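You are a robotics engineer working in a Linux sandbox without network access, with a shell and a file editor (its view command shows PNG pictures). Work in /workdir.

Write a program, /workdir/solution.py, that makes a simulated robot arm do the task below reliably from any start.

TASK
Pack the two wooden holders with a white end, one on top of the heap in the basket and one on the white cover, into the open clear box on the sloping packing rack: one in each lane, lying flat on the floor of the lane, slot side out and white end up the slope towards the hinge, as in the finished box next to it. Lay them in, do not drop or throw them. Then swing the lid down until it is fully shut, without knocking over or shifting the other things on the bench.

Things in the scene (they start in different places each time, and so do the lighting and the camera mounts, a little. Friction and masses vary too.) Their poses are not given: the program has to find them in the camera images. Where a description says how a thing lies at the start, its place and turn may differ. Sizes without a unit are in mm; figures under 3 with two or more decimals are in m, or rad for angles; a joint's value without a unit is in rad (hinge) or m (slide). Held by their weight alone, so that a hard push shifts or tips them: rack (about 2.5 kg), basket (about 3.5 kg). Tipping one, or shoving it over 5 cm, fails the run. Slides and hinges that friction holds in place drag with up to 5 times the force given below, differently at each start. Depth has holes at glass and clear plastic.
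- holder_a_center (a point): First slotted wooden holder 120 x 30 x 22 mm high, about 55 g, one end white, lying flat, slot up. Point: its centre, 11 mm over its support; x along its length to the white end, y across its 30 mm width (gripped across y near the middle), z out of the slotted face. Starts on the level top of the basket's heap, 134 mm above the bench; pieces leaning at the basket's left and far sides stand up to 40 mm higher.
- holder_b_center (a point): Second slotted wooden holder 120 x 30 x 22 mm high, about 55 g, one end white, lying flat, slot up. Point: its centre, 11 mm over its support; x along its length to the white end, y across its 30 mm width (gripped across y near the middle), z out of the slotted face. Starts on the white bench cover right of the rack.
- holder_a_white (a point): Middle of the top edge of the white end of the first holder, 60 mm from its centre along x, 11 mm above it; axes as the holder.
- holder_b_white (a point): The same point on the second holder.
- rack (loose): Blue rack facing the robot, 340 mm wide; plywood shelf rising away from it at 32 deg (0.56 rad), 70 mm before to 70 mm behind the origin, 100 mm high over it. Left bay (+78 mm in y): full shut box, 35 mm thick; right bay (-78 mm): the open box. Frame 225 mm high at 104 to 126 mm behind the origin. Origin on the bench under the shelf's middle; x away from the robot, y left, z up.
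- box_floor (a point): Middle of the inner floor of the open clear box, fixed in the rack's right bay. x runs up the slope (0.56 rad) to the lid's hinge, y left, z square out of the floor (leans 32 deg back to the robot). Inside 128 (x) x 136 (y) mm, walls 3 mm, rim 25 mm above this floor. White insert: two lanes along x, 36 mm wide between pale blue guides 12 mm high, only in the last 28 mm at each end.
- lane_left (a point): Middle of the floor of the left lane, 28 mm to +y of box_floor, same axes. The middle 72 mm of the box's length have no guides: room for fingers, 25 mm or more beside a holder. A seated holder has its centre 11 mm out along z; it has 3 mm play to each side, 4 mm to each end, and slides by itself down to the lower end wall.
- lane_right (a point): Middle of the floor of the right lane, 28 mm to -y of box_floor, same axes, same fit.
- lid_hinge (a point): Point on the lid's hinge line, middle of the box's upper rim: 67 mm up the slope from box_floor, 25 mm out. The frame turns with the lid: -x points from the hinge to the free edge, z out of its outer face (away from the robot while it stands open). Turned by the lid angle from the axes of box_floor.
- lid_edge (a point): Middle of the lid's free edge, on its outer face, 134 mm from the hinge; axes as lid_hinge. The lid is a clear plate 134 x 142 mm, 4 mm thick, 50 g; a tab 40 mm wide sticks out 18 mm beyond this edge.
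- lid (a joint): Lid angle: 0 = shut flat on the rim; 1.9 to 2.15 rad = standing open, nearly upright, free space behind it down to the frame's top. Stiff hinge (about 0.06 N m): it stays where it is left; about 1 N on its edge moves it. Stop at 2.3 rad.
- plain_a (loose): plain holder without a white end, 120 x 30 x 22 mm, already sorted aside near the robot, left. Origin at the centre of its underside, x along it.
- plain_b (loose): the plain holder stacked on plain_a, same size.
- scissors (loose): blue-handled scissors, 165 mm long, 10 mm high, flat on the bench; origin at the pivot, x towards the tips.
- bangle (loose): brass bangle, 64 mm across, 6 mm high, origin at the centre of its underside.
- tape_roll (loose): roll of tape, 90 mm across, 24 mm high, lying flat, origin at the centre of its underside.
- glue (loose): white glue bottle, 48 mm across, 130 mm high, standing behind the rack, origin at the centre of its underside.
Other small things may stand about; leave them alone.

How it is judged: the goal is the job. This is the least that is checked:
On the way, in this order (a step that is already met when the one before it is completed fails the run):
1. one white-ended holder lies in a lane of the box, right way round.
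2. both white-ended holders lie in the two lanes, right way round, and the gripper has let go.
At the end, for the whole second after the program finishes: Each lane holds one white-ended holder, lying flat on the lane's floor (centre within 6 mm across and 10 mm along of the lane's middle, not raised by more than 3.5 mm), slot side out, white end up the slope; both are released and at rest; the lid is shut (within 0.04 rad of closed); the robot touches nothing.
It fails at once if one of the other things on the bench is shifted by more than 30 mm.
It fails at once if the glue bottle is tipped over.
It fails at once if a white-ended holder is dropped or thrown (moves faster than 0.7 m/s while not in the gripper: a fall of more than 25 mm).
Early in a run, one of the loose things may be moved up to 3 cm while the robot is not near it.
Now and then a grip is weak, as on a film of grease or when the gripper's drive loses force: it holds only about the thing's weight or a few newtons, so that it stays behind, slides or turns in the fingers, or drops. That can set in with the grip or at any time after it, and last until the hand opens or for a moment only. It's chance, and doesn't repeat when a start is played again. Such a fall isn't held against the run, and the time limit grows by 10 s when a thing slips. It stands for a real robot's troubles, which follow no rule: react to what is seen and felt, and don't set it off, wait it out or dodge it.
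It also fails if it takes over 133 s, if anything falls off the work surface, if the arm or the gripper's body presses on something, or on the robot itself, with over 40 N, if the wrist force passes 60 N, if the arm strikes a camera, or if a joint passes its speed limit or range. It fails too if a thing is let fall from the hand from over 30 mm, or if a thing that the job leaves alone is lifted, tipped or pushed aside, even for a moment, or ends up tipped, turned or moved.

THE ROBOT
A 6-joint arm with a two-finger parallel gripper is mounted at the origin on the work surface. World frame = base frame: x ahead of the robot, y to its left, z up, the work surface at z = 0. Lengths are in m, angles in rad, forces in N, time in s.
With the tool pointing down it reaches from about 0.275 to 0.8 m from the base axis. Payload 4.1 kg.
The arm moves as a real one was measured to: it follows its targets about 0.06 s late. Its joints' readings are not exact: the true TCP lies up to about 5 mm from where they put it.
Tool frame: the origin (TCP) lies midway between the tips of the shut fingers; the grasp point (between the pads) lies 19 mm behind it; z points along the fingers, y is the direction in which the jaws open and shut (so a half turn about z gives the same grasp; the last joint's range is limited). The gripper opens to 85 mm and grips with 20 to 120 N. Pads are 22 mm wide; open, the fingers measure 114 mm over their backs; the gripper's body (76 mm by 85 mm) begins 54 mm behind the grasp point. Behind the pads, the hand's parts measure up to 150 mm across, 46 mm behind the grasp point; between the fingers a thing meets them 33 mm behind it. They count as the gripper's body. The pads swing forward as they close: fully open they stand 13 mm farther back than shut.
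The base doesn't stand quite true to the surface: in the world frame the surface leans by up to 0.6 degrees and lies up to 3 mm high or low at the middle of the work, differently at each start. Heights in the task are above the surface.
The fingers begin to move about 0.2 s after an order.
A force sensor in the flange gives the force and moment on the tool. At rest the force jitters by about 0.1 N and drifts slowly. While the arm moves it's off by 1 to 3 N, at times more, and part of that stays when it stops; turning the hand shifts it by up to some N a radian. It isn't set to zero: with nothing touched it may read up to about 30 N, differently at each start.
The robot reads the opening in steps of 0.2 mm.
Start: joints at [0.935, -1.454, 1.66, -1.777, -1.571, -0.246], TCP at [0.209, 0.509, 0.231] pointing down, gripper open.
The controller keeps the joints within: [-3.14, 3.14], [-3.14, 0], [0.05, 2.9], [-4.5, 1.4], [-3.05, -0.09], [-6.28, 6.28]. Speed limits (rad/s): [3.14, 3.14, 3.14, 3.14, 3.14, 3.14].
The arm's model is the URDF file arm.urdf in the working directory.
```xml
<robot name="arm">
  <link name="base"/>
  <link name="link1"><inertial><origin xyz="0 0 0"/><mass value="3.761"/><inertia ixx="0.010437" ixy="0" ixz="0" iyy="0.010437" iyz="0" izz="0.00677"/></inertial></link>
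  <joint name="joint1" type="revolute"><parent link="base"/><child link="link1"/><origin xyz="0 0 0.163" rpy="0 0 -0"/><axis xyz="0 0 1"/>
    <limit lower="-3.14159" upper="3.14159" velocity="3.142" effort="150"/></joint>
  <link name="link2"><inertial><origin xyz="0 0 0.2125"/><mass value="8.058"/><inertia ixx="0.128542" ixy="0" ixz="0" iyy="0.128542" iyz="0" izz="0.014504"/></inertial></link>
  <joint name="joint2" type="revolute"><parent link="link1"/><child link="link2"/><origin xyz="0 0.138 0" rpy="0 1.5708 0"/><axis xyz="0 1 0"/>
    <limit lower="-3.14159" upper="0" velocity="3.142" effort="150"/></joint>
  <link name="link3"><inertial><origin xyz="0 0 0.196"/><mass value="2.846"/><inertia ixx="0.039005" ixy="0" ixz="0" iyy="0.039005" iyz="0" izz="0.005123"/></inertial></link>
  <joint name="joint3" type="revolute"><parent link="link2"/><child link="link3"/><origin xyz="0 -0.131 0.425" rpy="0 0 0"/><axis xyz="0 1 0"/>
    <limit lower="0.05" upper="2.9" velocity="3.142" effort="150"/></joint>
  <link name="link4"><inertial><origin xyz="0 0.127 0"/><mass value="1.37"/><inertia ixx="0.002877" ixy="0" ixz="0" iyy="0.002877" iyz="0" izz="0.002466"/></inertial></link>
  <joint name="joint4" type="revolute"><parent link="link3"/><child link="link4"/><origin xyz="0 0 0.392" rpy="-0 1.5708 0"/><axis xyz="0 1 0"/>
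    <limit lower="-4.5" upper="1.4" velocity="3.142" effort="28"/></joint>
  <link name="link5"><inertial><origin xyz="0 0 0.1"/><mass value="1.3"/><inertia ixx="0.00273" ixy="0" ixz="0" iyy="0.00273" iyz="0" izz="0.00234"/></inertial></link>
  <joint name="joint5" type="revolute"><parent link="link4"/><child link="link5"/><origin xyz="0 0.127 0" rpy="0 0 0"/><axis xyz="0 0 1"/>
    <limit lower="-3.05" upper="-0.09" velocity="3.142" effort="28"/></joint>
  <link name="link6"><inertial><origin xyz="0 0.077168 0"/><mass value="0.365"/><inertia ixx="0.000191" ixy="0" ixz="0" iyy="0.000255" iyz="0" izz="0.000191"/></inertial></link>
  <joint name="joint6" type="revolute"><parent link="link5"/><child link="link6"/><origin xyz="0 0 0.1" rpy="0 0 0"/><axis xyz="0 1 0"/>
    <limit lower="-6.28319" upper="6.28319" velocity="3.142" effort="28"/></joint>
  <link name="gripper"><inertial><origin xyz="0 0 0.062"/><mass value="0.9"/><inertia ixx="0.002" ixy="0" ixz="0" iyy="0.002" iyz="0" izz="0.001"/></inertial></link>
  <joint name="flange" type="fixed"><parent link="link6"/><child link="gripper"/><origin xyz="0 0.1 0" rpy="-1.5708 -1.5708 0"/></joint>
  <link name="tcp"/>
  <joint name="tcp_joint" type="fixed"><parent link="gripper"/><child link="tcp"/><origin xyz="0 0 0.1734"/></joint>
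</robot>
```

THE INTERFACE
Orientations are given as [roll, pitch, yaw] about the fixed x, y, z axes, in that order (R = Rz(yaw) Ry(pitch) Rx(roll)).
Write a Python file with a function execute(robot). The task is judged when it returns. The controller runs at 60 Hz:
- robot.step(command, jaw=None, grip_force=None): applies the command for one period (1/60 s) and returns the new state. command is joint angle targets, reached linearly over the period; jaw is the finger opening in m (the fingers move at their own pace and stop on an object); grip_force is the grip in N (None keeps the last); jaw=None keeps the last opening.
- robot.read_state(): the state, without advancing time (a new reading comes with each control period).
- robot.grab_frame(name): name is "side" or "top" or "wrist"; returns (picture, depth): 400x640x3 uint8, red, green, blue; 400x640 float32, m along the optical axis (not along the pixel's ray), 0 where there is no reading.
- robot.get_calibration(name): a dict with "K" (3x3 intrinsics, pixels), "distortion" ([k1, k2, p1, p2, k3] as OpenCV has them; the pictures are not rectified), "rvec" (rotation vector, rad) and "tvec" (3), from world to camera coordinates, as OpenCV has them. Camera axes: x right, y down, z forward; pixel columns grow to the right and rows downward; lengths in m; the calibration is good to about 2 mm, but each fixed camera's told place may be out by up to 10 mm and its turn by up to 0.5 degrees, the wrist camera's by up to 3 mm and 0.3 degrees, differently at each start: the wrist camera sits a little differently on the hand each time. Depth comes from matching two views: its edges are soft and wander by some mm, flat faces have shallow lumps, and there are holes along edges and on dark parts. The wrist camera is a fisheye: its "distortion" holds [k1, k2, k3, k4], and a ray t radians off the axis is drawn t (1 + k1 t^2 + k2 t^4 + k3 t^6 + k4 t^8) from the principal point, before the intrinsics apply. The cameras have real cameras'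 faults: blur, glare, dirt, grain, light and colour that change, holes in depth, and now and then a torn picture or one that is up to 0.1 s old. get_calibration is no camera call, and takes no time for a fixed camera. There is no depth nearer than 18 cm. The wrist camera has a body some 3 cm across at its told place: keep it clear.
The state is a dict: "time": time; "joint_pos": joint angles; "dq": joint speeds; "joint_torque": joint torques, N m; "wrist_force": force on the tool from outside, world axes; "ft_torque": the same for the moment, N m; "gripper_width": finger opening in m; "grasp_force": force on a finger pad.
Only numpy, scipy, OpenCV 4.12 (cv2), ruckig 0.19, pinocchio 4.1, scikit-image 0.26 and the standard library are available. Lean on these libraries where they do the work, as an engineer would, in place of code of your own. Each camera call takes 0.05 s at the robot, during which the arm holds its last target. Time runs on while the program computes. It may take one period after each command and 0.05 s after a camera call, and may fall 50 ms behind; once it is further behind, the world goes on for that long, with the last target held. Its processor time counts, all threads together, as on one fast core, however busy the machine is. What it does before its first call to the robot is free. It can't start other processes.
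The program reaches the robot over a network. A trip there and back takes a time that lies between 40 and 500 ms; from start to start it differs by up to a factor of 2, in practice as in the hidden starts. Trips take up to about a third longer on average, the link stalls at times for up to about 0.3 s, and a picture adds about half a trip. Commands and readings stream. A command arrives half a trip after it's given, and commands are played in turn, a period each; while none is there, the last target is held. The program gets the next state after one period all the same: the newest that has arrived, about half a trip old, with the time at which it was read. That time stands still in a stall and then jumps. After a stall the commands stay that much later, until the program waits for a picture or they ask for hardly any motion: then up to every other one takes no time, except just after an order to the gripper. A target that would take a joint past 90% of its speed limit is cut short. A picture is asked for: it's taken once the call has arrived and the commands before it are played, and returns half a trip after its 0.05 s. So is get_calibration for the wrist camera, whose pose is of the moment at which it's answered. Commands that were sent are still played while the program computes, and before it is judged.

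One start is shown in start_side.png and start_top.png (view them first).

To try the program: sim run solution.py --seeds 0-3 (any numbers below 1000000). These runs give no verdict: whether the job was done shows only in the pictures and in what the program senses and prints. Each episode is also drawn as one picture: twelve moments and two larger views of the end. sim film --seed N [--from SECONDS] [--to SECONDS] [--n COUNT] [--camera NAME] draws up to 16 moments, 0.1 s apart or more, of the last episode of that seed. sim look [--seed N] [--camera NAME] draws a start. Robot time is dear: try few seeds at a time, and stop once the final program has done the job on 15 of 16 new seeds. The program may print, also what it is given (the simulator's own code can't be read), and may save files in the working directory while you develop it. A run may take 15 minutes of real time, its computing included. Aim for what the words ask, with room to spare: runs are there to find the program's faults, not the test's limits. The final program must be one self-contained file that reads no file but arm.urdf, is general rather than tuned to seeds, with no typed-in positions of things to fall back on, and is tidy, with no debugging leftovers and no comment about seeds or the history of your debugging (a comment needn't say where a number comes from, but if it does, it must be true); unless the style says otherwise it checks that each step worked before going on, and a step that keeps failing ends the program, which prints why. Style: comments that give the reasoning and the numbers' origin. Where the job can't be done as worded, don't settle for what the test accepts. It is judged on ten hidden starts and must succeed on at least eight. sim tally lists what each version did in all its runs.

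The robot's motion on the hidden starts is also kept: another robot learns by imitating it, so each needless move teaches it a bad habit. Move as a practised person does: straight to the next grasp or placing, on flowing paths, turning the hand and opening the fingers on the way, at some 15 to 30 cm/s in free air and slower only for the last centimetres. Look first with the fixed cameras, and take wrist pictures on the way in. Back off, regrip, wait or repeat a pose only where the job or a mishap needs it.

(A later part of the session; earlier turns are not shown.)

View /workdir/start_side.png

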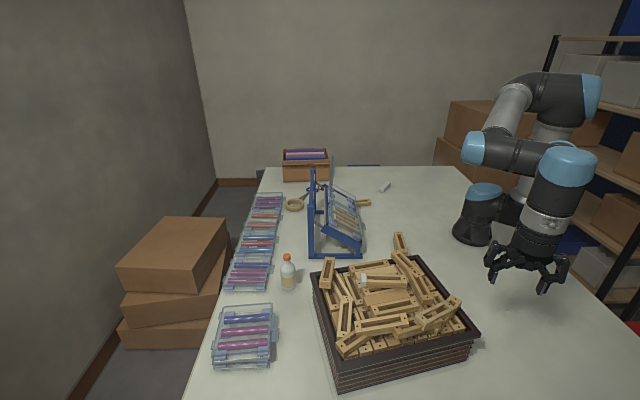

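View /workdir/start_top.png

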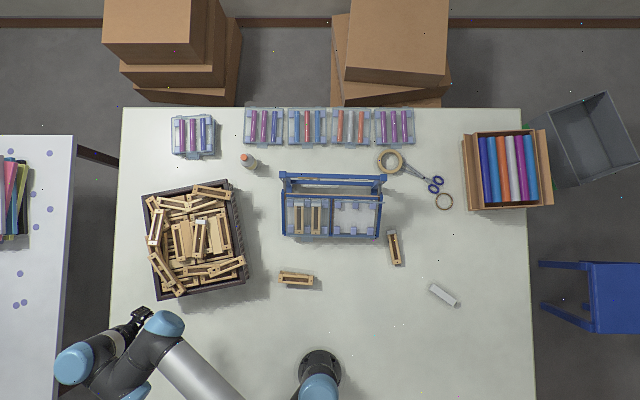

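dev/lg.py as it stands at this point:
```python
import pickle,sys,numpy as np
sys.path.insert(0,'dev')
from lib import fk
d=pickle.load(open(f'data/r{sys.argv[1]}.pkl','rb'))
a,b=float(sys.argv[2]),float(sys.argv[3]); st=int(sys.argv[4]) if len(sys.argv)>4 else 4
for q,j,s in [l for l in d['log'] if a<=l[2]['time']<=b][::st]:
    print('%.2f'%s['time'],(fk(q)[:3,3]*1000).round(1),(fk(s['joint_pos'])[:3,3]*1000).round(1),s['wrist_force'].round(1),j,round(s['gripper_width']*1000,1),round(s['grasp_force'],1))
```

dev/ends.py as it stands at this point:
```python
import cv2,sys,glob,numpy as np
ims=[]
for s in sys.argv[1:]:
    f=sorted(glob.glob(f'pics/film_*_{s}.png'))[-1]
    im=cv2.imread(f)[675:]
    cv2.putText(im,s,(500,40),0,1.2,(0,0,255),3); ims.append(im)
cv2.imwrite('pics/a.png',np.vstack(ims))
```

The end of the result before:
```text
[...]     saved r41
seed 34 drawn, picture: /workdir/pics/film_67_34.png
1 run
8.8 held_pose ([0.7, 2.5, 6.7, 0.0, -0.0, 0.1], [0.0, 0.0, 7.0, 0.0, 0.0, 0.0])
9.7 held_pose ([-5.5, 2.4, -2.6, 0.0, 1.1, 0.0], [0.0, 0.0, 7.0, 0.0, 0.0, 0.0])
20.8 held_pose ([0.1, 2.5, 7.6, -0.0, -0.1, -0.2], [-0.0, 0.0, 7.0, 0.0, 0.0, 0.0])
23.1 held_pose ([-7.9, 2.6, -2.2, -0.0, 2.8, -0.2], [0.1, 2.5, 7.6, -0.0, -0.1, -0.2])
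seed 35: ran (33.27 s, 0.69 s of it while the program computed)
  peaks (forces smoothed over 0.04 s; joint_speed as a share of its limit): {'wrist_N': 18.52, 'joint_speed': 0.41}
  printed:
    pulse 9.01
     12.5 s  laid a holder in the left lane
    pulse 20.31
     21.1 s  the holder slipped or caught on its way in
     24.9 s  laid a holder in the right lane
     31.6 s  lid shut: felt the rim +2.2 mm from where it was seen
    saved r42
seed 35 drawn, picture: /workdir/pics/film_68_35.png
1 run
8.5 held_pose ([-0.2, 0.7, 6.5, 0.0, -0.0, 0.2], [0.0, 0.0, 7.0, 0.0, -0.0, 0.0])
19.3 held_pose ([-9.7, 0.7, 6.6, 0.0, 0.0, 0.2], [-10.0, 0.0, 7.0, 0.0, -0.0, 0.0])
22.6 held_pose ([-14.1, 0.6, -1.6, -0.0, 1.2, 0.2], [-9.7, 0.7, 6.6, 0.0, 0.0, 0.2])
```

```bash
cd /workdir && python3 dev/lg.py 42 8.9 12.4 7; python3 dev/lg.py 42 20.2 21.6 5; python3 dev/ends.py 34 35
```

View /workdir/pics/a.png

```text
8.91 [567.6 -73.8 150.1] [546.8 -74.7 148.4] [-8.1  0.4 -3.8] None 29.5 20.5
9.01 [584.3 -73.1 150.1] [546.9 -74.6 148.4] [-8.5  0.5 -3.4] None 29.5 20.5
9.13 [594.7 -72.1 141. ] [551.2 -74.5 148.7] [-8.4  1.2 -3. ] None 29.5 20.5
9.26 [599.  -71.5 134.3] [565.8 -73.9 150. ] [-7.4  0.5 -2.8] None 29.5 20.5
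9.38 [601.5 -71.1 130.4] [582.7 -73.2 150.3] [-8.9  0.4 -2. ] None 29.5 20.5
9.49 [602.2 -71.  129.1] [594.  -72.2 142.3] [-7.3 -0.3 -3.2] None 29.5 30.1
9.60 [602.2 -71.  129.1] [598.4 -71.5 134.9] [-7.   0.3 -2.3] None 30.2 0.0
9.72 [602.2 -71.  129.1] [601.  -71.1 130.8] [-7.3  0.4 -2.9] None 29.2 29.3
9.84 [602.2 -71.  129.1] [602.2 -71.  128.9] [-7.2 -0.1 -2.8] None 29.2 29.3
9.94 [603.4 -70.9 127.4] [602.2 -71.  129. ] [-7.4  0.2 -2.8] None 29.5 16.1
10.07 [605.8 -70.5 123.4] [602.2 -71.  129. ] [-7.4  0.2 -3.2] None 29.5 14.5
10.19 [608.3 -70.2 119.5] [602.2 -71.  129. ] [-7.2 -0.  -2.9] None 29.5 14.5
10.30 [609.7 -70.  117.2] [603.  -70.9 127.9] [-8.1 -0.3 -2.6] None 29.5 14.5
10.43 [610.1 -69.9 116.6] [605.4 -70.6 123.9] [-7.9 -0.  -3.2] None 29.5 14.5
10.53 [610.4 -69.9 116. ] [607.3 -70.3 121. ] [-7.3  0.8 -3.1] None 29.5 14.5
10.66 [610.8 -69.8 115.4] [609.4 -70.  117.4] [-7.4  0.6 -3.6] None 29.5 14.5
10.75 [611.2 -69.8 114.8] [609.9 -69.9 116.8] [-8.7  0.8 -1.2] None 29.5 14.5
10.88 [611.5 -69.7 114.2] [610.3 -69.9 116.3] [-8.5  1.  -1. ] None 29.7 14.5
11.00 [611.9 -69.7 113.6] [610.7 -69.8 115.7] [-8.2  0.9 -0.8] None 29.7 14.5
11.12 [612.3 -69.6 113. ] [611.1 -69.8 115.1] [-7.9  0.9 -0.6] None 29.7 14.5
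11.24 [612.6 -69.6 112.4] [611.5 -69.7 114.5] [-7.7  0.6 -0.5] None 29.7 14.5
11.33 [613.  -69.5 111.8] [611.8 -69.7 114. ] [-7.6  0.9 -0.5] None 29.7 14.5
11.47 [613.4 -69.5 111.3] [612.2 -69.6 113.3] [-7.9  0.  -0.5] None 29.7 14.5
11.58 [613.7 -69.4 110.7] [612.6 -69.6 112.7] [-8.   0.5 -0.9] None 29.7 14.5
11.70 [614.1 -69.4 110.1] [612.9 -69.6 112.1] [-8.3 -0.1 -0.4] None 29.7 14.5
11.82 [614.5 -69.3 109.5] [613.3 -69.5 111.6] [-8.4  0.  -0.5] None 29.7 14.5
11.94 [614.5 -69.3 109.5] [613.7 -69.4 110.9] [-8.   0.2 -0.3] None 29.7 14.5
12.05 [614.5 -69.3 109.5] [614.  -69.4 110.4] [-7.5  0.4 -0.8] None 29.7 14.5
12.15 [614.5 -69.3 109.5] [614.4 -69.3 109.9] [-7.8  0.4 -0.4] None 29.7 14.5
12.28 [614.5 -69.3 109.5] [614.5 -69.3 109.6] [-7.5  0.4 -0.2] 0.038 29.7 14.5
20.20 [ 615.5 -125.7  136.7] [ 589.2 -129.2  154.4] [-7.1 -0.4 -2. ] None 29.7 20.0
20.28 [ 617.3 -125.5  133.9] [ 600.6 -127.8  154.1] [-5.7  0.2 -0.8] None 29.7 20.0
20.37 [ 619.  -125.2  131.1] [ 608.4 -126.7  148.1] [-6.8  2.1 -2.1] None 29.7 20.0
20.45 [ 620.8 -125.   128.2] [ 612.4 -126.   141.4] [-6.3  0.8 -4.7] None 29.7 20.0
20.52 [ 622.5 -124.7  125.4] [ 614.5 -125.8  138. ] [-7.3  0.4 -3.1] None 29.7 20.0
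20.61 [ 624.3 -124.5  122.6] [ 616.3 -125.6  135.3] [-7.9  0.6 -2.9] None 29.7 20.0
20.68 [ 626.  -124.3  119.8] [ 617.9 -125.4  132.8] [-6.9  0.5 -2.8] None 29.7 20.0
20.77 [ 626.8 -124.1  118.5] [ 619.8 -125.1  129.7] [-7.3  0.4 -2.9] None 29.5 30.4
20.87 [ 626.8 -124.1  118.5] [ 621.7 -124.8  126.6] [-6.8  0.6 -2.5] None 30.2 0.0
20.92 [ 626.8 -124.1  118.5] [ 622.8 -124.7  124.9] [-5.7  0.5 -2.7] None 29.2 28.7
21.03 [ 626.8 -124.1  118.5] [ 625.2 -124.3  121. ] [-7.4 -0.8 -2.1] None 29.2 30.2
21.11 [ 626.8 -124.1  118.6] [ 627.2 -124.4  120.2] [-13.1   1.4  14.4] None 29.2 32.2
21.18 [ 626.2 -124.2  119.4] [ 627.5 -124.4  120.2] [-15.3   0.6  14.2] None 29.2 32.3
21.27 [ 623.6 -124.6  123.5] [ 627.5 -124.4  120.2] [-12.3   1.   12.2] None 29.2 31.9
21.36 [ 617.9 -125.4  132. ] [ 627.5 -124.4  120.2] [-12.2   0.8  12.3] None 29.2 31.9
21.45 [ 609.1 -126.6  143.9] [ 627.5 -124.4  120.2] [-12.2   0.7  11.7] None 29.2 31.9
21.52 [ 597.2 -128.1  154.8] [ 627.2 -124.4  120.4] [-1.3 -0.6  1.3] None 29.2 30.3
```

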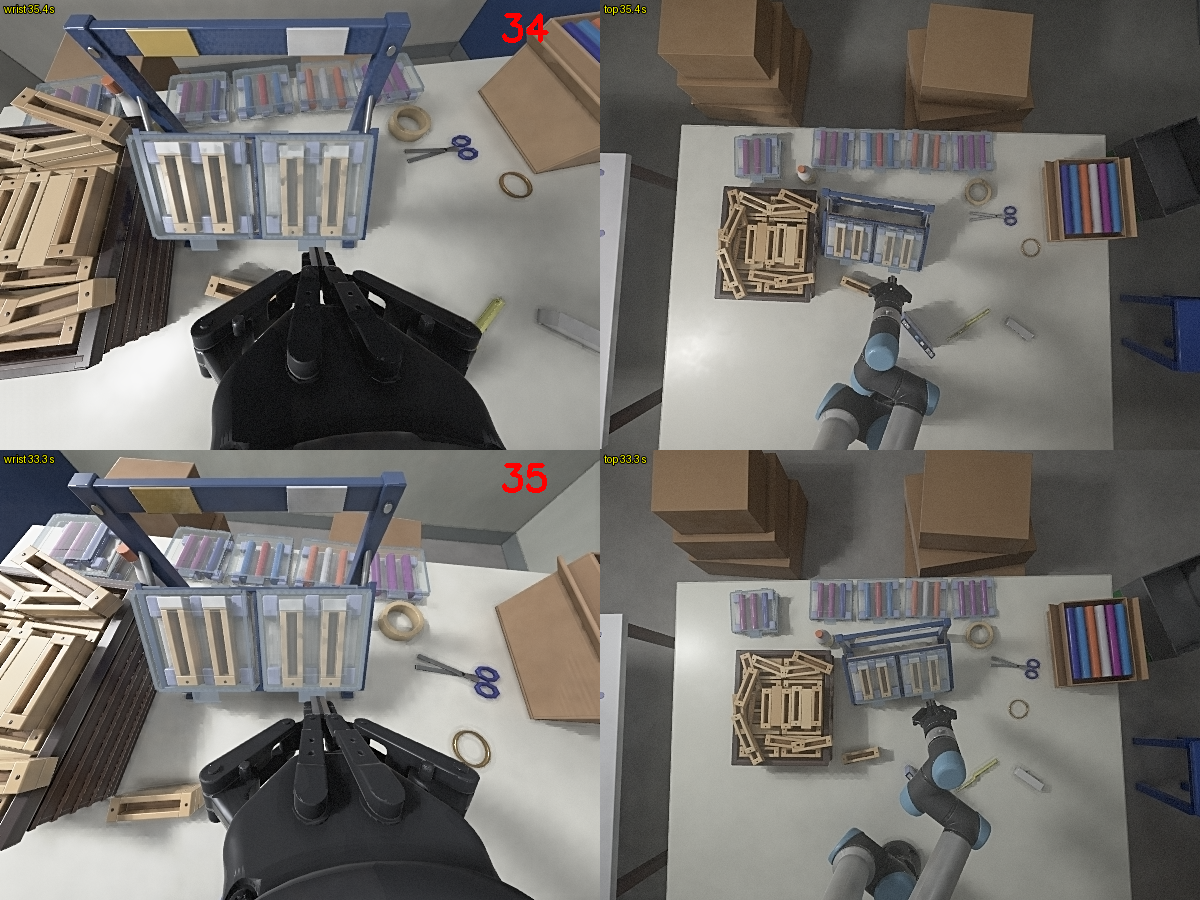

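```bash
cd /workdir && md5sum solution.py && sim run solution.py --seeds 108-111 2>&1 | grep -v drawn; python3 dev/ends.py 108 109 110 111
```

View /workdir/pics/a.png

```text
f4b11b96f5f8a590668f31ae0054202d  solution.py
seed 108: ran (31.58 s, 0.47 s of it while the program computed)
  peaks (forces smoothed over 0.04 s; joint_speed as a share of its limit): {'wrist_N': 25.22, 'joint_speed': 0.44}
  printed:
     11.6 s  laid a holder in the left lane
     21.7 s  laid a holder in the right lane
     29.8 s  lid shut: felt the rim +1.0 mm from where it was seen
seed 109: ran (29.87 s, 0.51 s of it while the program computed)
  peaks (forces smoothed over 0.04 s; joint_speed as a share of its limit): {'wrist_N': 19.71, 'joint_speed': 0.46}
  printed:
     10.2 s  laid a holder in the left lane
     20.2 s  laid a holder in the right lane
     28.3 s  lid shut: felt the rim -1.2 mm from where it was seen
seed 110: ran (29.82 s, 0.49 s of it while the program computed)
  peaks (forces smoothed over 0.04 s; joint_speed as a share of its limit): {'wrist_N': 17.55, 'joint_speed': 0.46}
  printed:
     10.2 s  laid a holder in the left lane
     20.0 s  laid a holder in the right lane
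     28.0 s  lid shut: felt the rim -1.1 mm from where it was seen
seed 111: ran (33.01 s, 0.48 s of it while the program computed)
  peaks (forces smoothed over 0.04 s; joint_speed as a share of its limit): {'wrist_N': 27.13, 'joint_speed': 0.43}
  printed:
     11.6 s  laid a holder in the left lane
     22.3 s  laid a holder in the right lane
     31.2 s  lid shut: felt the rim -1.8 mm from where it was seen
4 run
```

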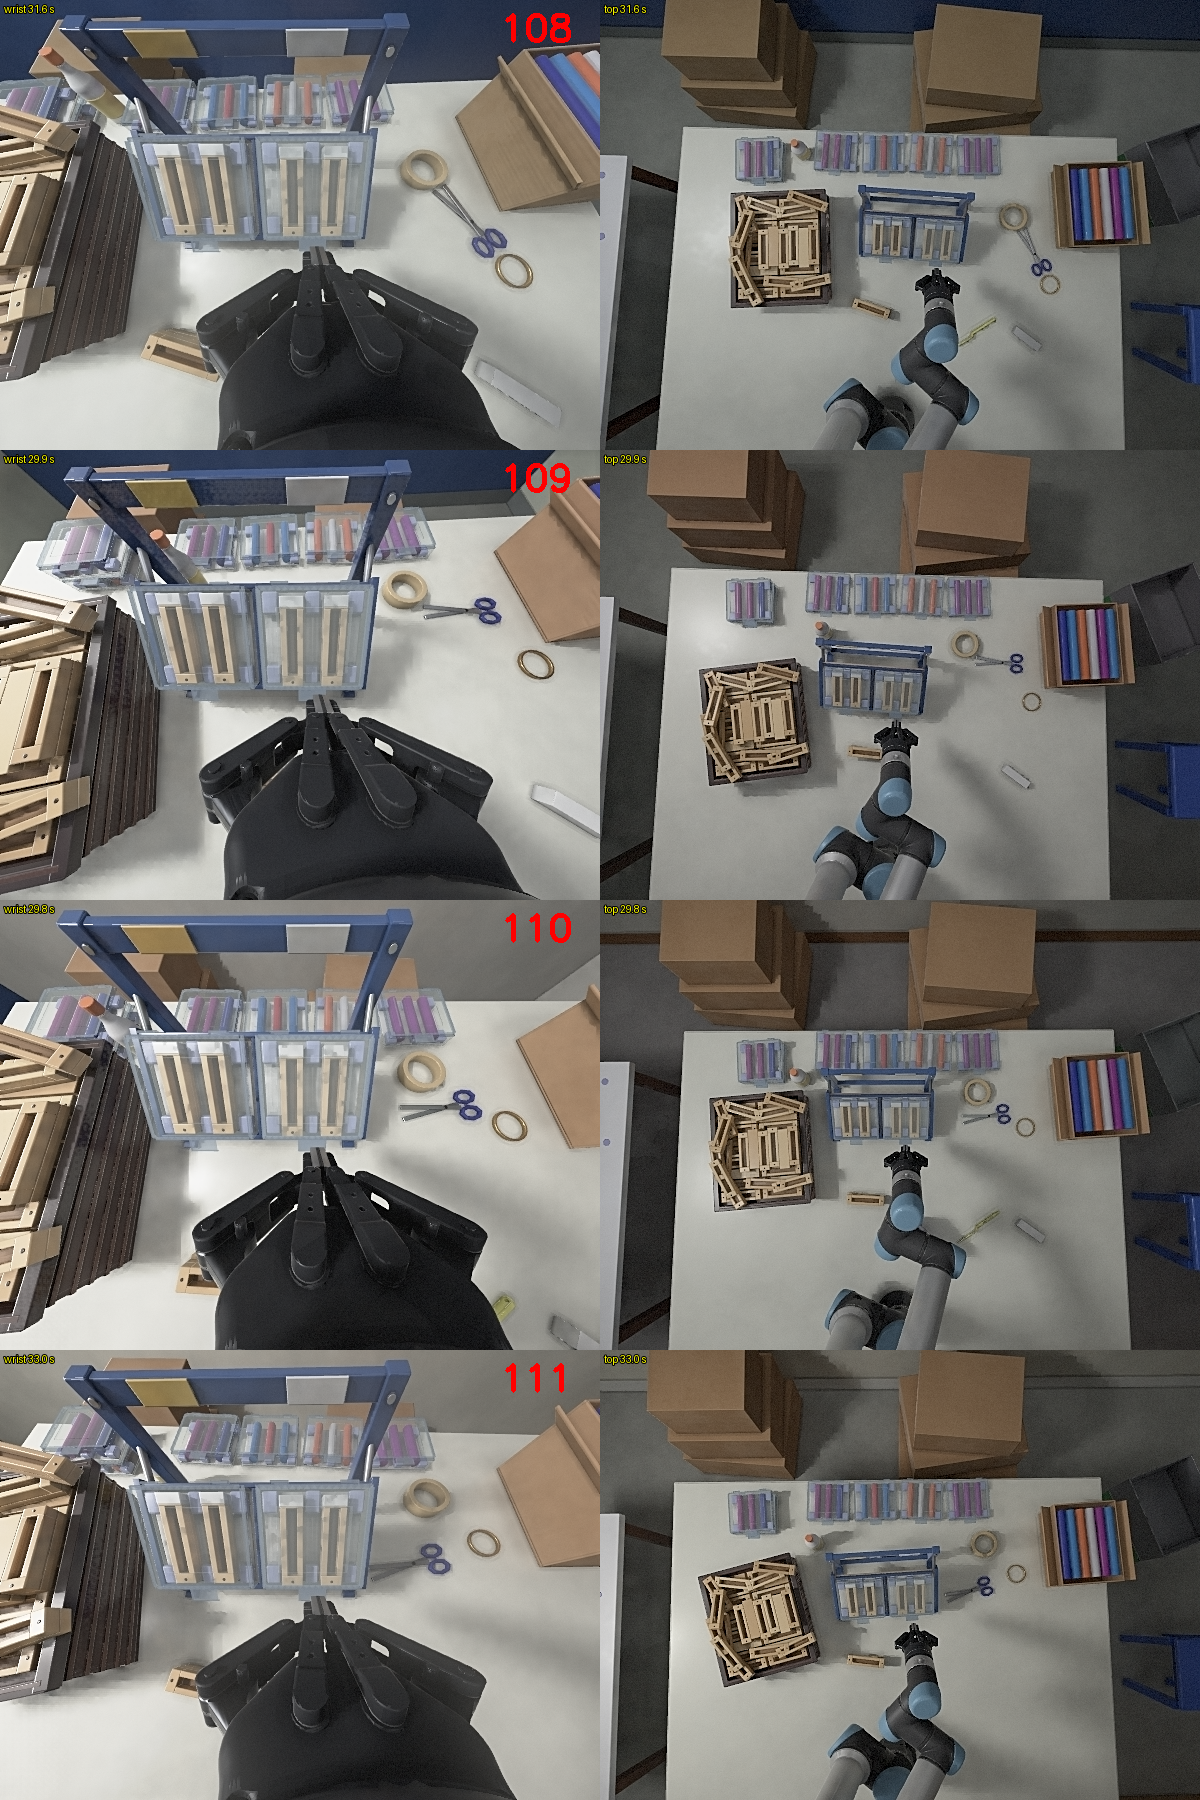

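```bash
cd /workdir && sim run solution.py --seeds 112-115 2>&1 | grep -v drawn; python3 dev/ends.py 112 113 114 115
```

View /workdir/pics/a.png

```text
seed 112: ran (31.65 s, 0.46 s of it while the program computed)
  peaks (forces smoothed over 0.04 s; joint_speed as a share of its limit): {'wrist_N': 21.85, 'joint_speed': 0.45}
  printed:
     10.9 s  laid a holder in the left lane
     21.3 s  laid a holder in the right lane
     29.8 s  lid shut: felt the rim -1.1 mm from where it was seen
seed 113: ran (33.19 s, 0.47 s of it while the program computed)
  peaks (forces smoothed over 0.04 s; joint_speed as a share of its limit): {'wrist_N': 20.7, 'joint_speed': 0.42}
  printed:
     10.1 s  laid a holder in the left lane
     15.3 s  the grip was too weak to lift the holder
     23.1 s  laid a holder in the right lane
     31.5 s  lid shut: felt the rim -2.0 mm from where it was seen
seed 114: ran (29.83 s, 0.49 s of it while the program computed)
  peaks (forces smoothed over 0.04 s; joint_speed as a share of its limit): {'wrist_N': 19.05, 'joint_speed': 0.45}
  printed:
     10.8 s  laid a holder in the left lane
     20.6 s  laid a holder in the right lane
     28.1 s  lid shut: felt the rim +1.9 mm from where it was seen
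seed 115: ran (28.06 s, 0.47 s of it while the program computed)
  peaks (forces smoothed over 0.04 s; joint_speed as a share of its limit): {'wrist_N': 21.6, 'joint_speed': 0.44}
  printed:
     11.0 s  laid a holder in the left lane
     19.9 s  laid a holder in the right lane
     26.4 s  lid shut: felt the rim +3.2 mm from where it was seen
4 run
```

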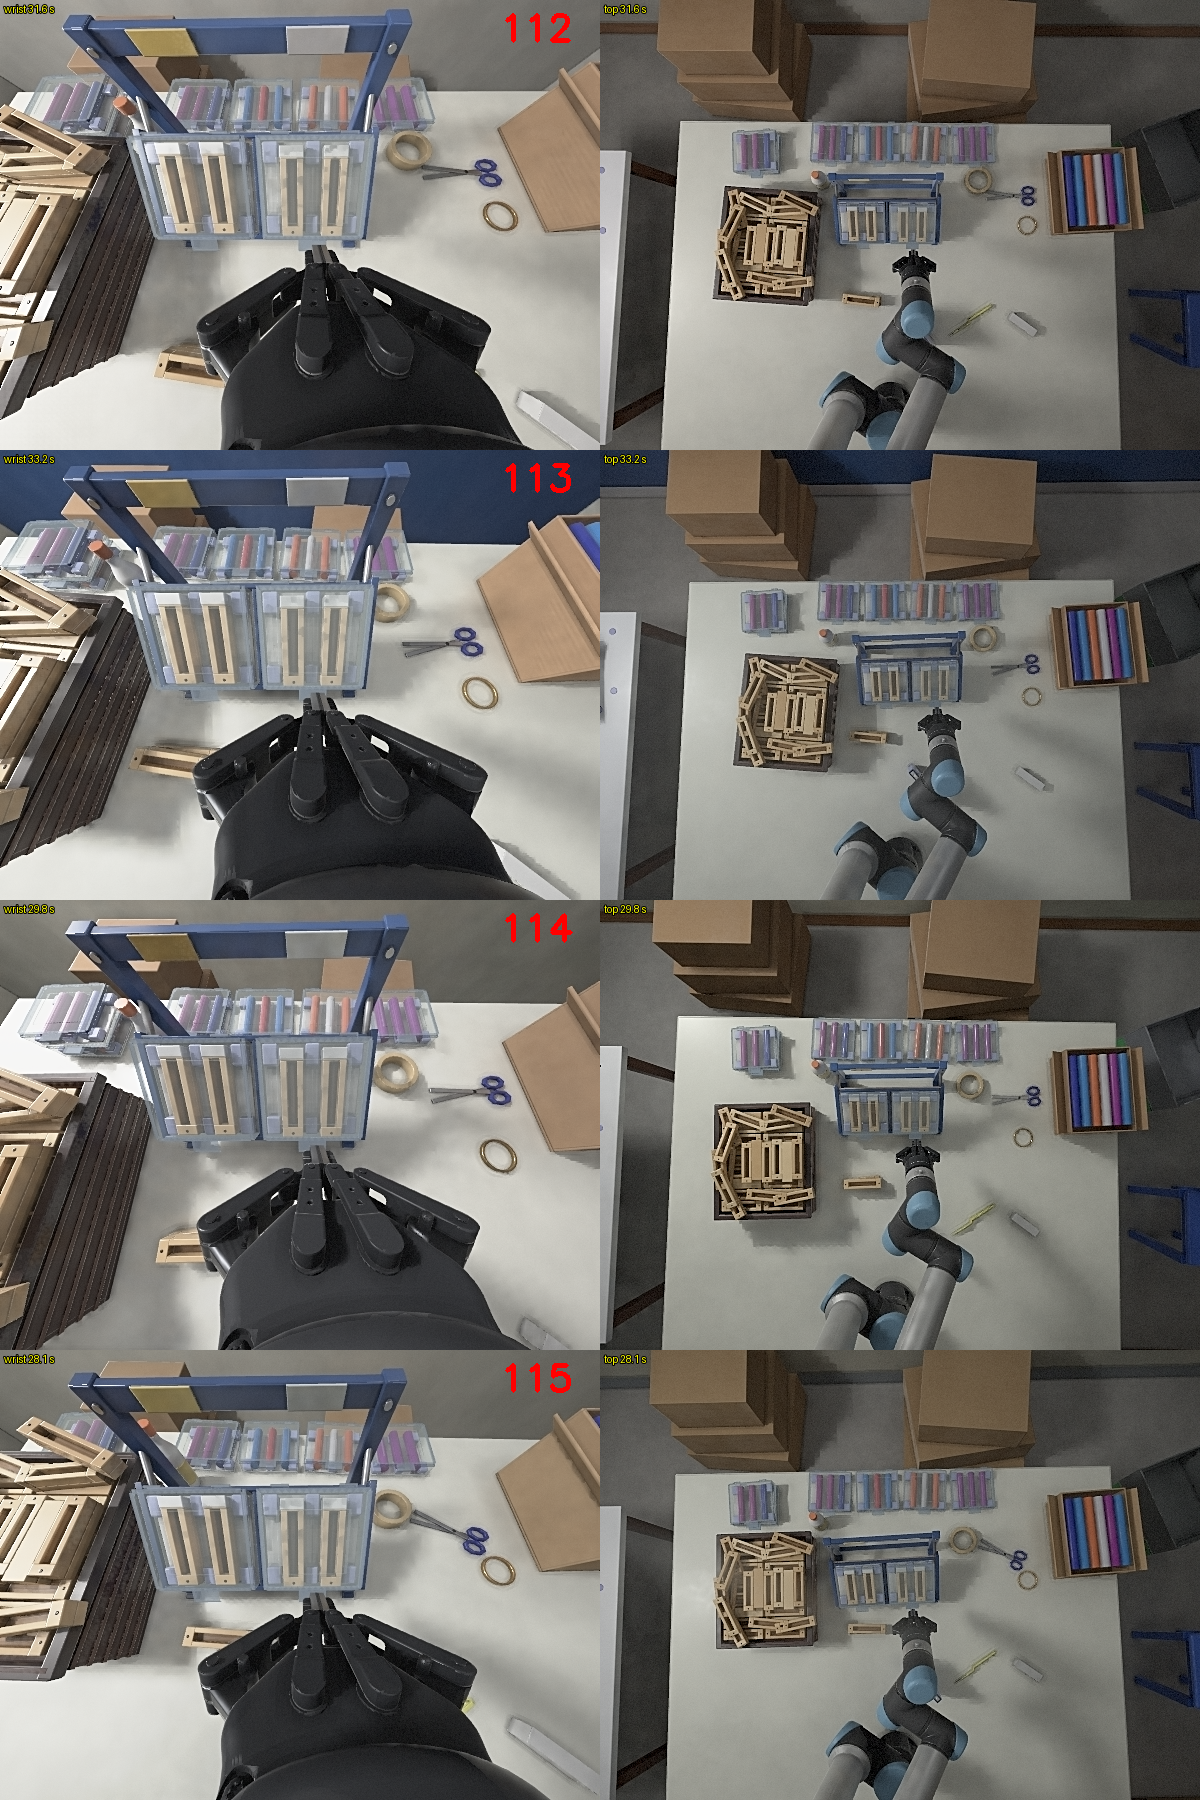

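```bash
cd /workdir && sim run solution.py --seeds 116-119 2>&1 | grep -v drawn; python3 dev/ends.py 116 117 118 119
```

View /workdir/pics/a.png

```text
seed 116: ran (28.81 s, 0.47 s of it while the program computed)
  peaks (forces smoothed over 0.04 s; joint_speed as a share of its limit): {'wrist_N': 16.61, 'joint_speed': 0.43}
  printed:
     10.7 s  laid a holder in the left lane
     20.0 s  laid a holder in the right lane
     27.2 s  lid shut: felt the rim +1.3 mm from where it was seen
seed 117: ran (30.47 s, 0.47 s of it while the program computed)
  peaks (forces smoothed over 0.04 s; joint_speed as a share of its limit): {'wrist_N': 23.91, 'joint_speed': 0.43}
  printed:
     11.6 s  laid a holder in the left lane
     20.9 s  laid a holder in the right lane
     28.7 s  lid shut: felt the rim +1.5 mm from where it was seen
seed 118: ran (29.73 s, 0.48 s of it while the program computed)
  peaks (forces smoothed over 0.04 s; joint_speed as a share of its limit): {'wrist_N': 21.77, 'joint_speed': 0.46}
  printed:
     11.2 s  laid a holder in the left lane
     20.4 s  laid a holder in the right lane
     28.0 s  lid shut: felt the rim +1.3 mm from where it was seen
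seed 119: ran (31.07 s, 0.47 s of it while the program computed)
  peaks (forces smoothed over 0.04 s; joint_speed as a share of its limit): {'wrist_N': 22.02, 'joint_speed': 0.45}
  printed:
     11.1 s  laid a holder in the left lane
     20.5 s  laid a holder in the right lane
     29.3 s  lid shut: felt the rim -1.2 mm from where it was seen
4 run
```

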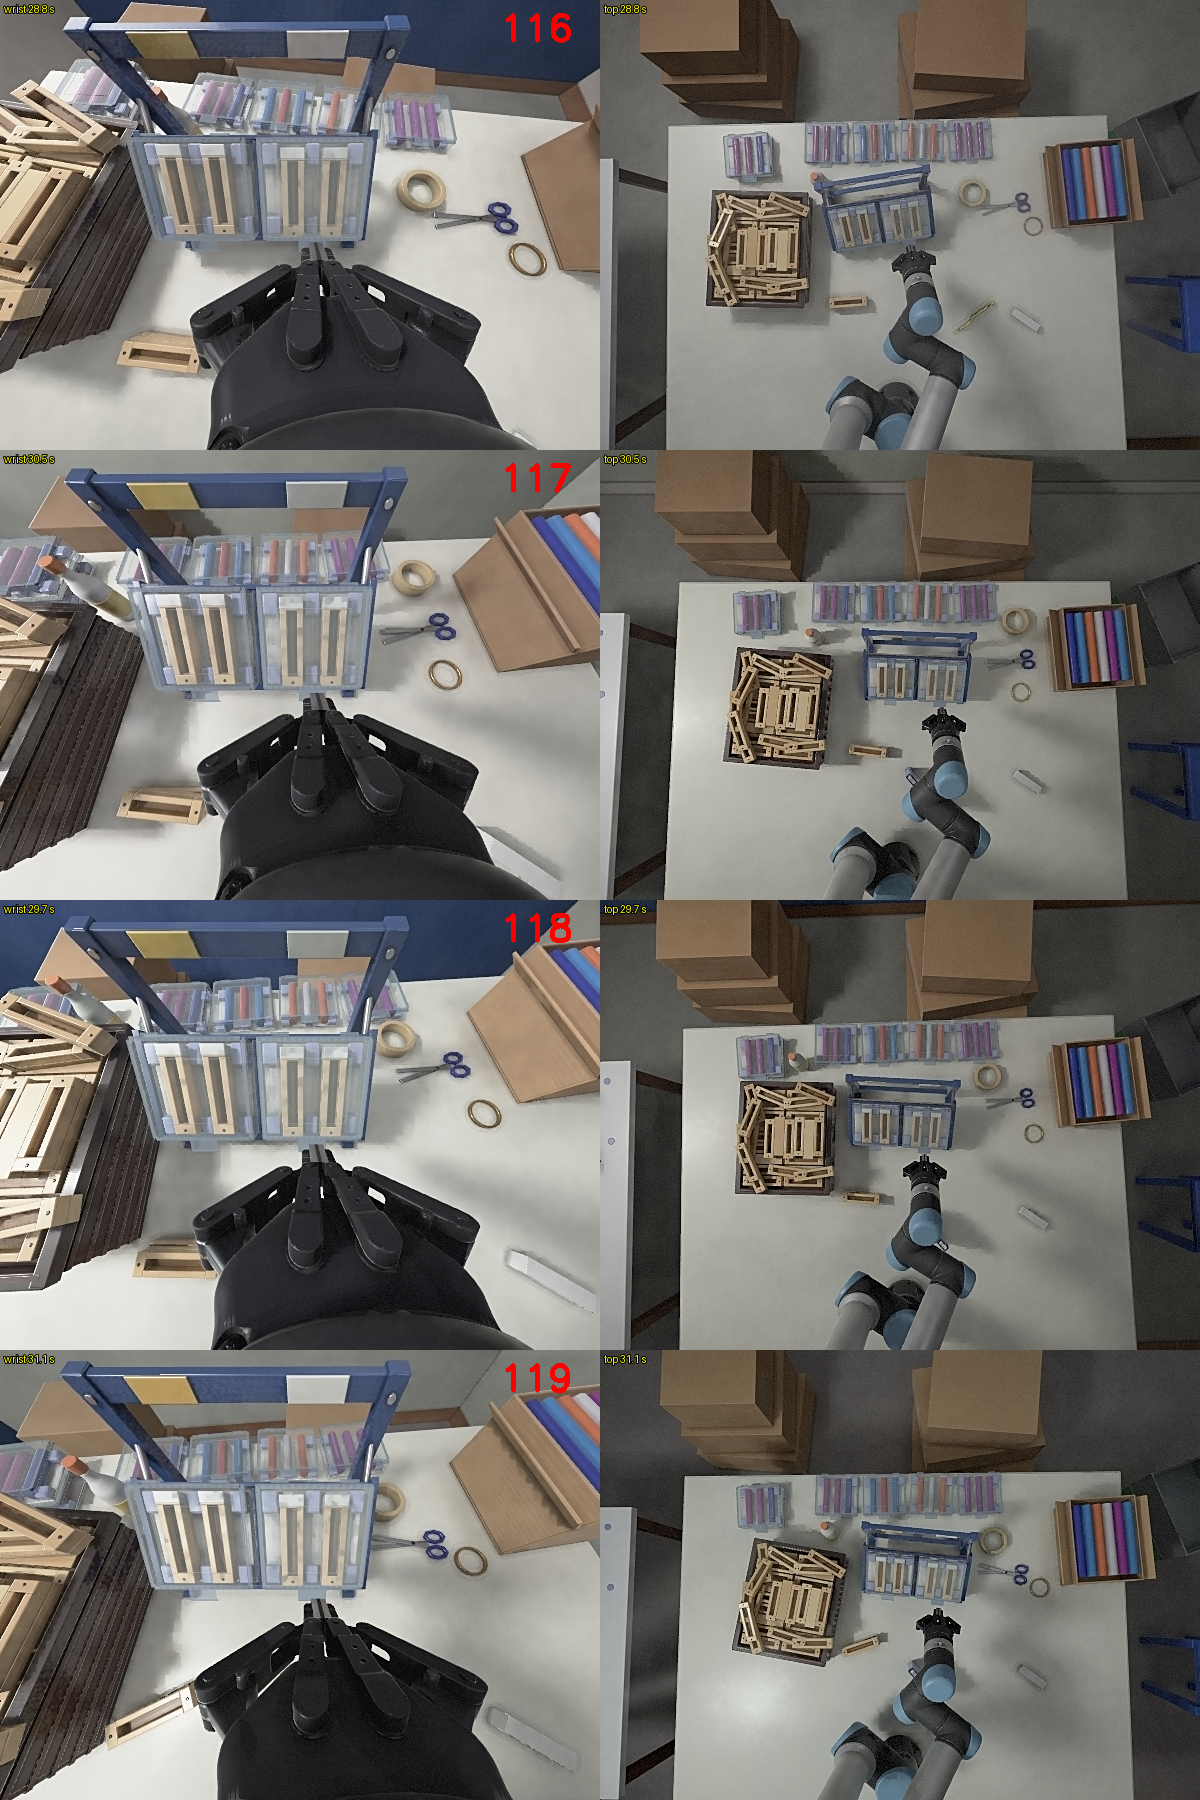

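```bash
cd /workdir && sim run solution.py --seeds 120-123 2>&1 | grep -v drawn; python3 dev/ends.py 120 121 122 123; sim tally | tail -5; md5sum solution.py
```

View /workdir/pics/a.png

```text
seed 120: ran (27.81 s, 0.88 s of it while the program computed)
  peaks (forces smoothed over 0.04 s; joint_speed as a share of its limit): {'wrist_N': 16.27, 'joint_speed': 0.44}
  printed:
     10.6 s  laid a holder in the left lane
     19.2 s  laid a holder in the right lane
     26.2 s  lid shut: felt the rim +1.9 mm from where it was seen
seed 121: ran (33.22 s, 0.57 s of it while the program computed)
  peaks (forces smoothed over 0.04 s; joint_speed as a share of its limit): {'wrist_N': 27.27, 'joint_speed': 0.4}
  printed:
      9.3 s  the holder is not held as expected: looking again
     12.8 s  laid a holder in the left lane
     22.6 s  laid a holder in the right lane
     31.4 s  lid shut: felt the rim -1.5 mm from where it was seen
seed 122: ran (28.56 s, 0.48 s of it while the program computed)
  peaks (forces smoothed over 0.04 s; joint_speed as a share of its limit): {'wrist_N': 18.56, 'joint_speed': 0.46}
  printed:
     10.6 s  laid a holder in the left lane
     19.8 s  laid a holder in the right lane
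     26.9 s  lid shut: felt the rim +2.1 mm from where it was seen
seed 123: ran (29.1 s, 0.47 s of it while the program computed)
  peaks (forces smoothed over 0.04 s; joint_speed as a share of its limit): {'wrist_N': 19.35, 'joint_speed': 0.4}
  printed:
     10.6 s  laid a holder in the left lane
     19.5 s  laid a holder in the right lane
     27.5 s  lid shut: felt the rim -1.2 mm from where it was seen
4 run
version 20, solution.py: 8 runs, on seeds 100-107; peak wrist force 48 N, highest fall 0 mm, largest shift of a thing to be left alone 0 mm
version 21, dev/try.py: 1 runs, on seeds 106; peak wrist force 21 N, highest fall 0 mm, largest shift of a thing to be left alone 0 mm
version 22, dev/try.py: 1 runs, on seeds 34; peak wrist force 23 N, highest fall 2 mm, largest shift of a thing to be left alone 0 mm
version 23, dev/try.py: 1 runs, on seeds 35; peak wrist force 18 N, highest fall 6 mm, largest shift of a thing to be left alone 0 mm
version 24, solution.py as it stands: 16 runs, on seeds 108-123; peak wrist force 27 N, highest fall 0 mm, largest shift of a thing to be left alone 0 mm
f4b11b96f5f8a590668f31ae0054202d  solution.py
```

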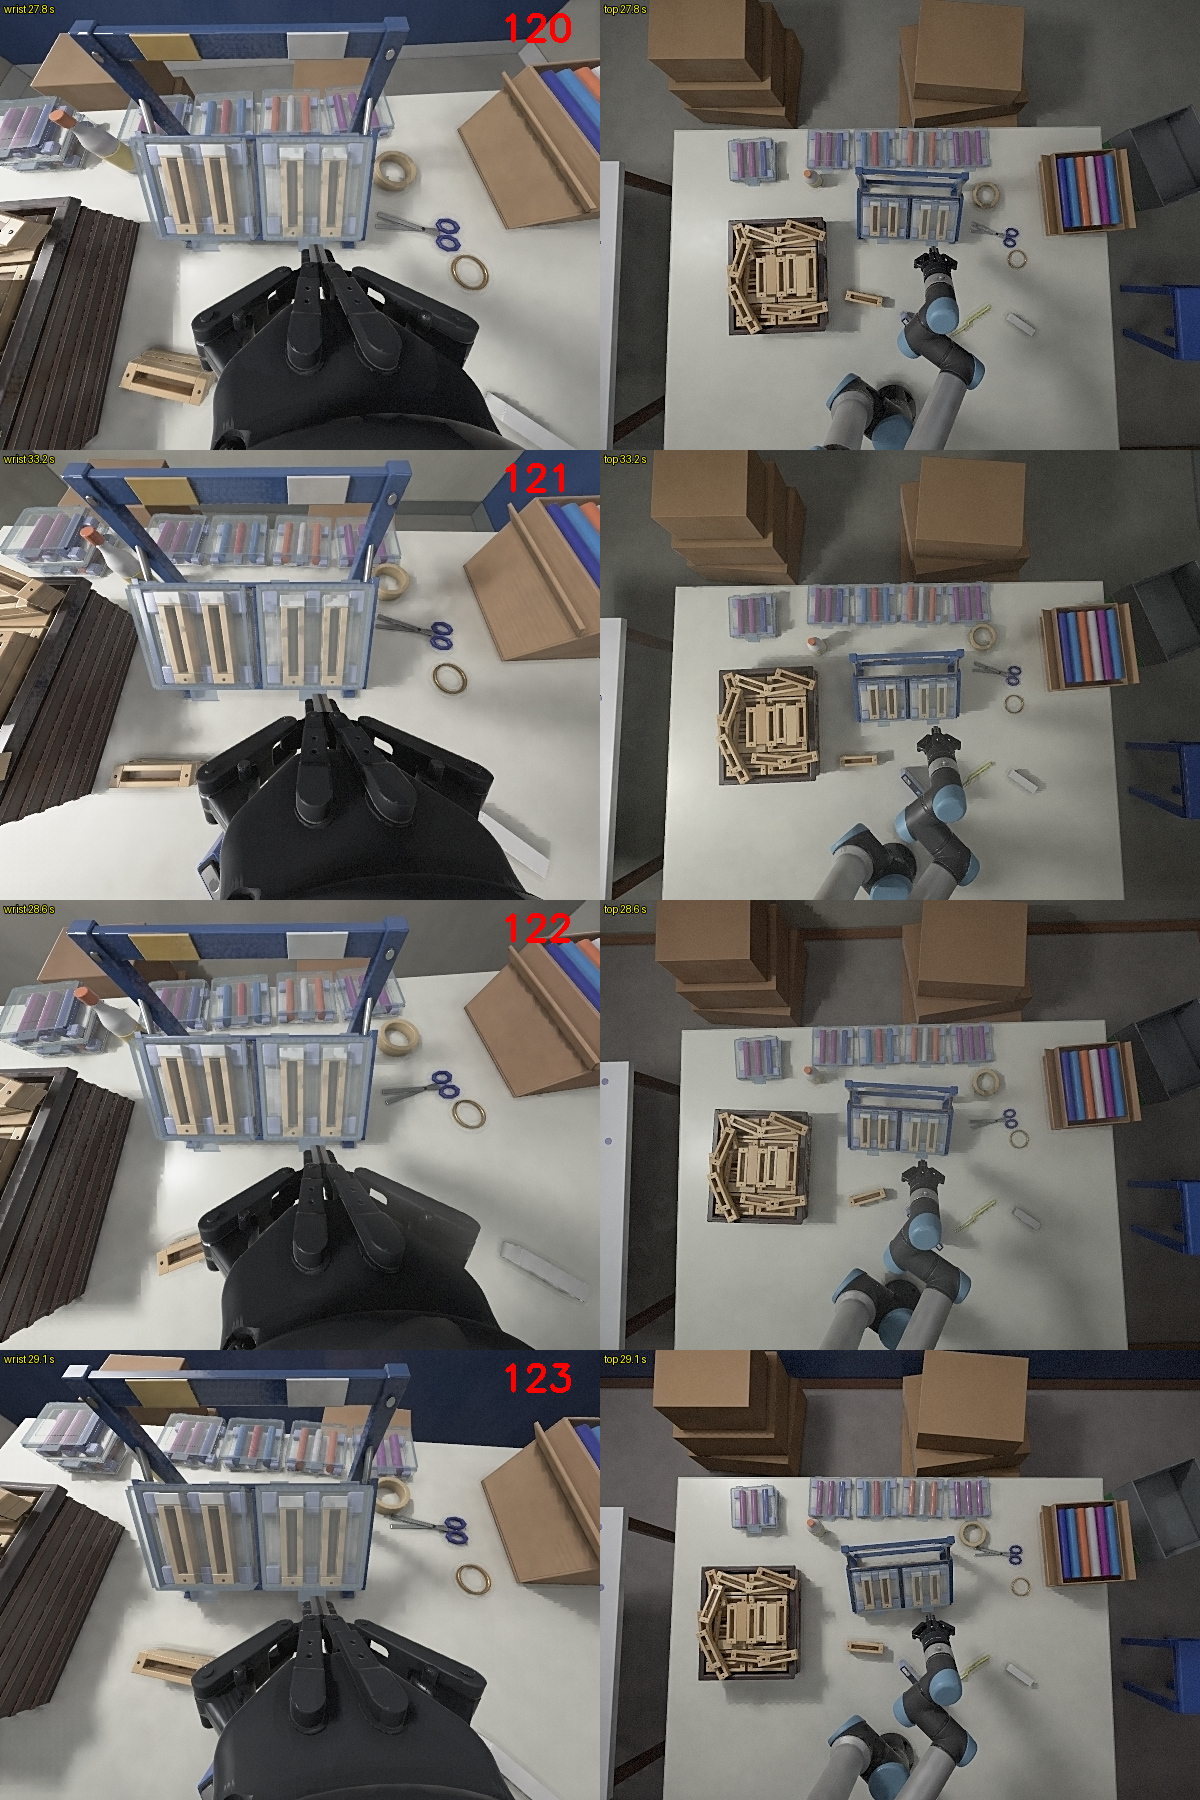

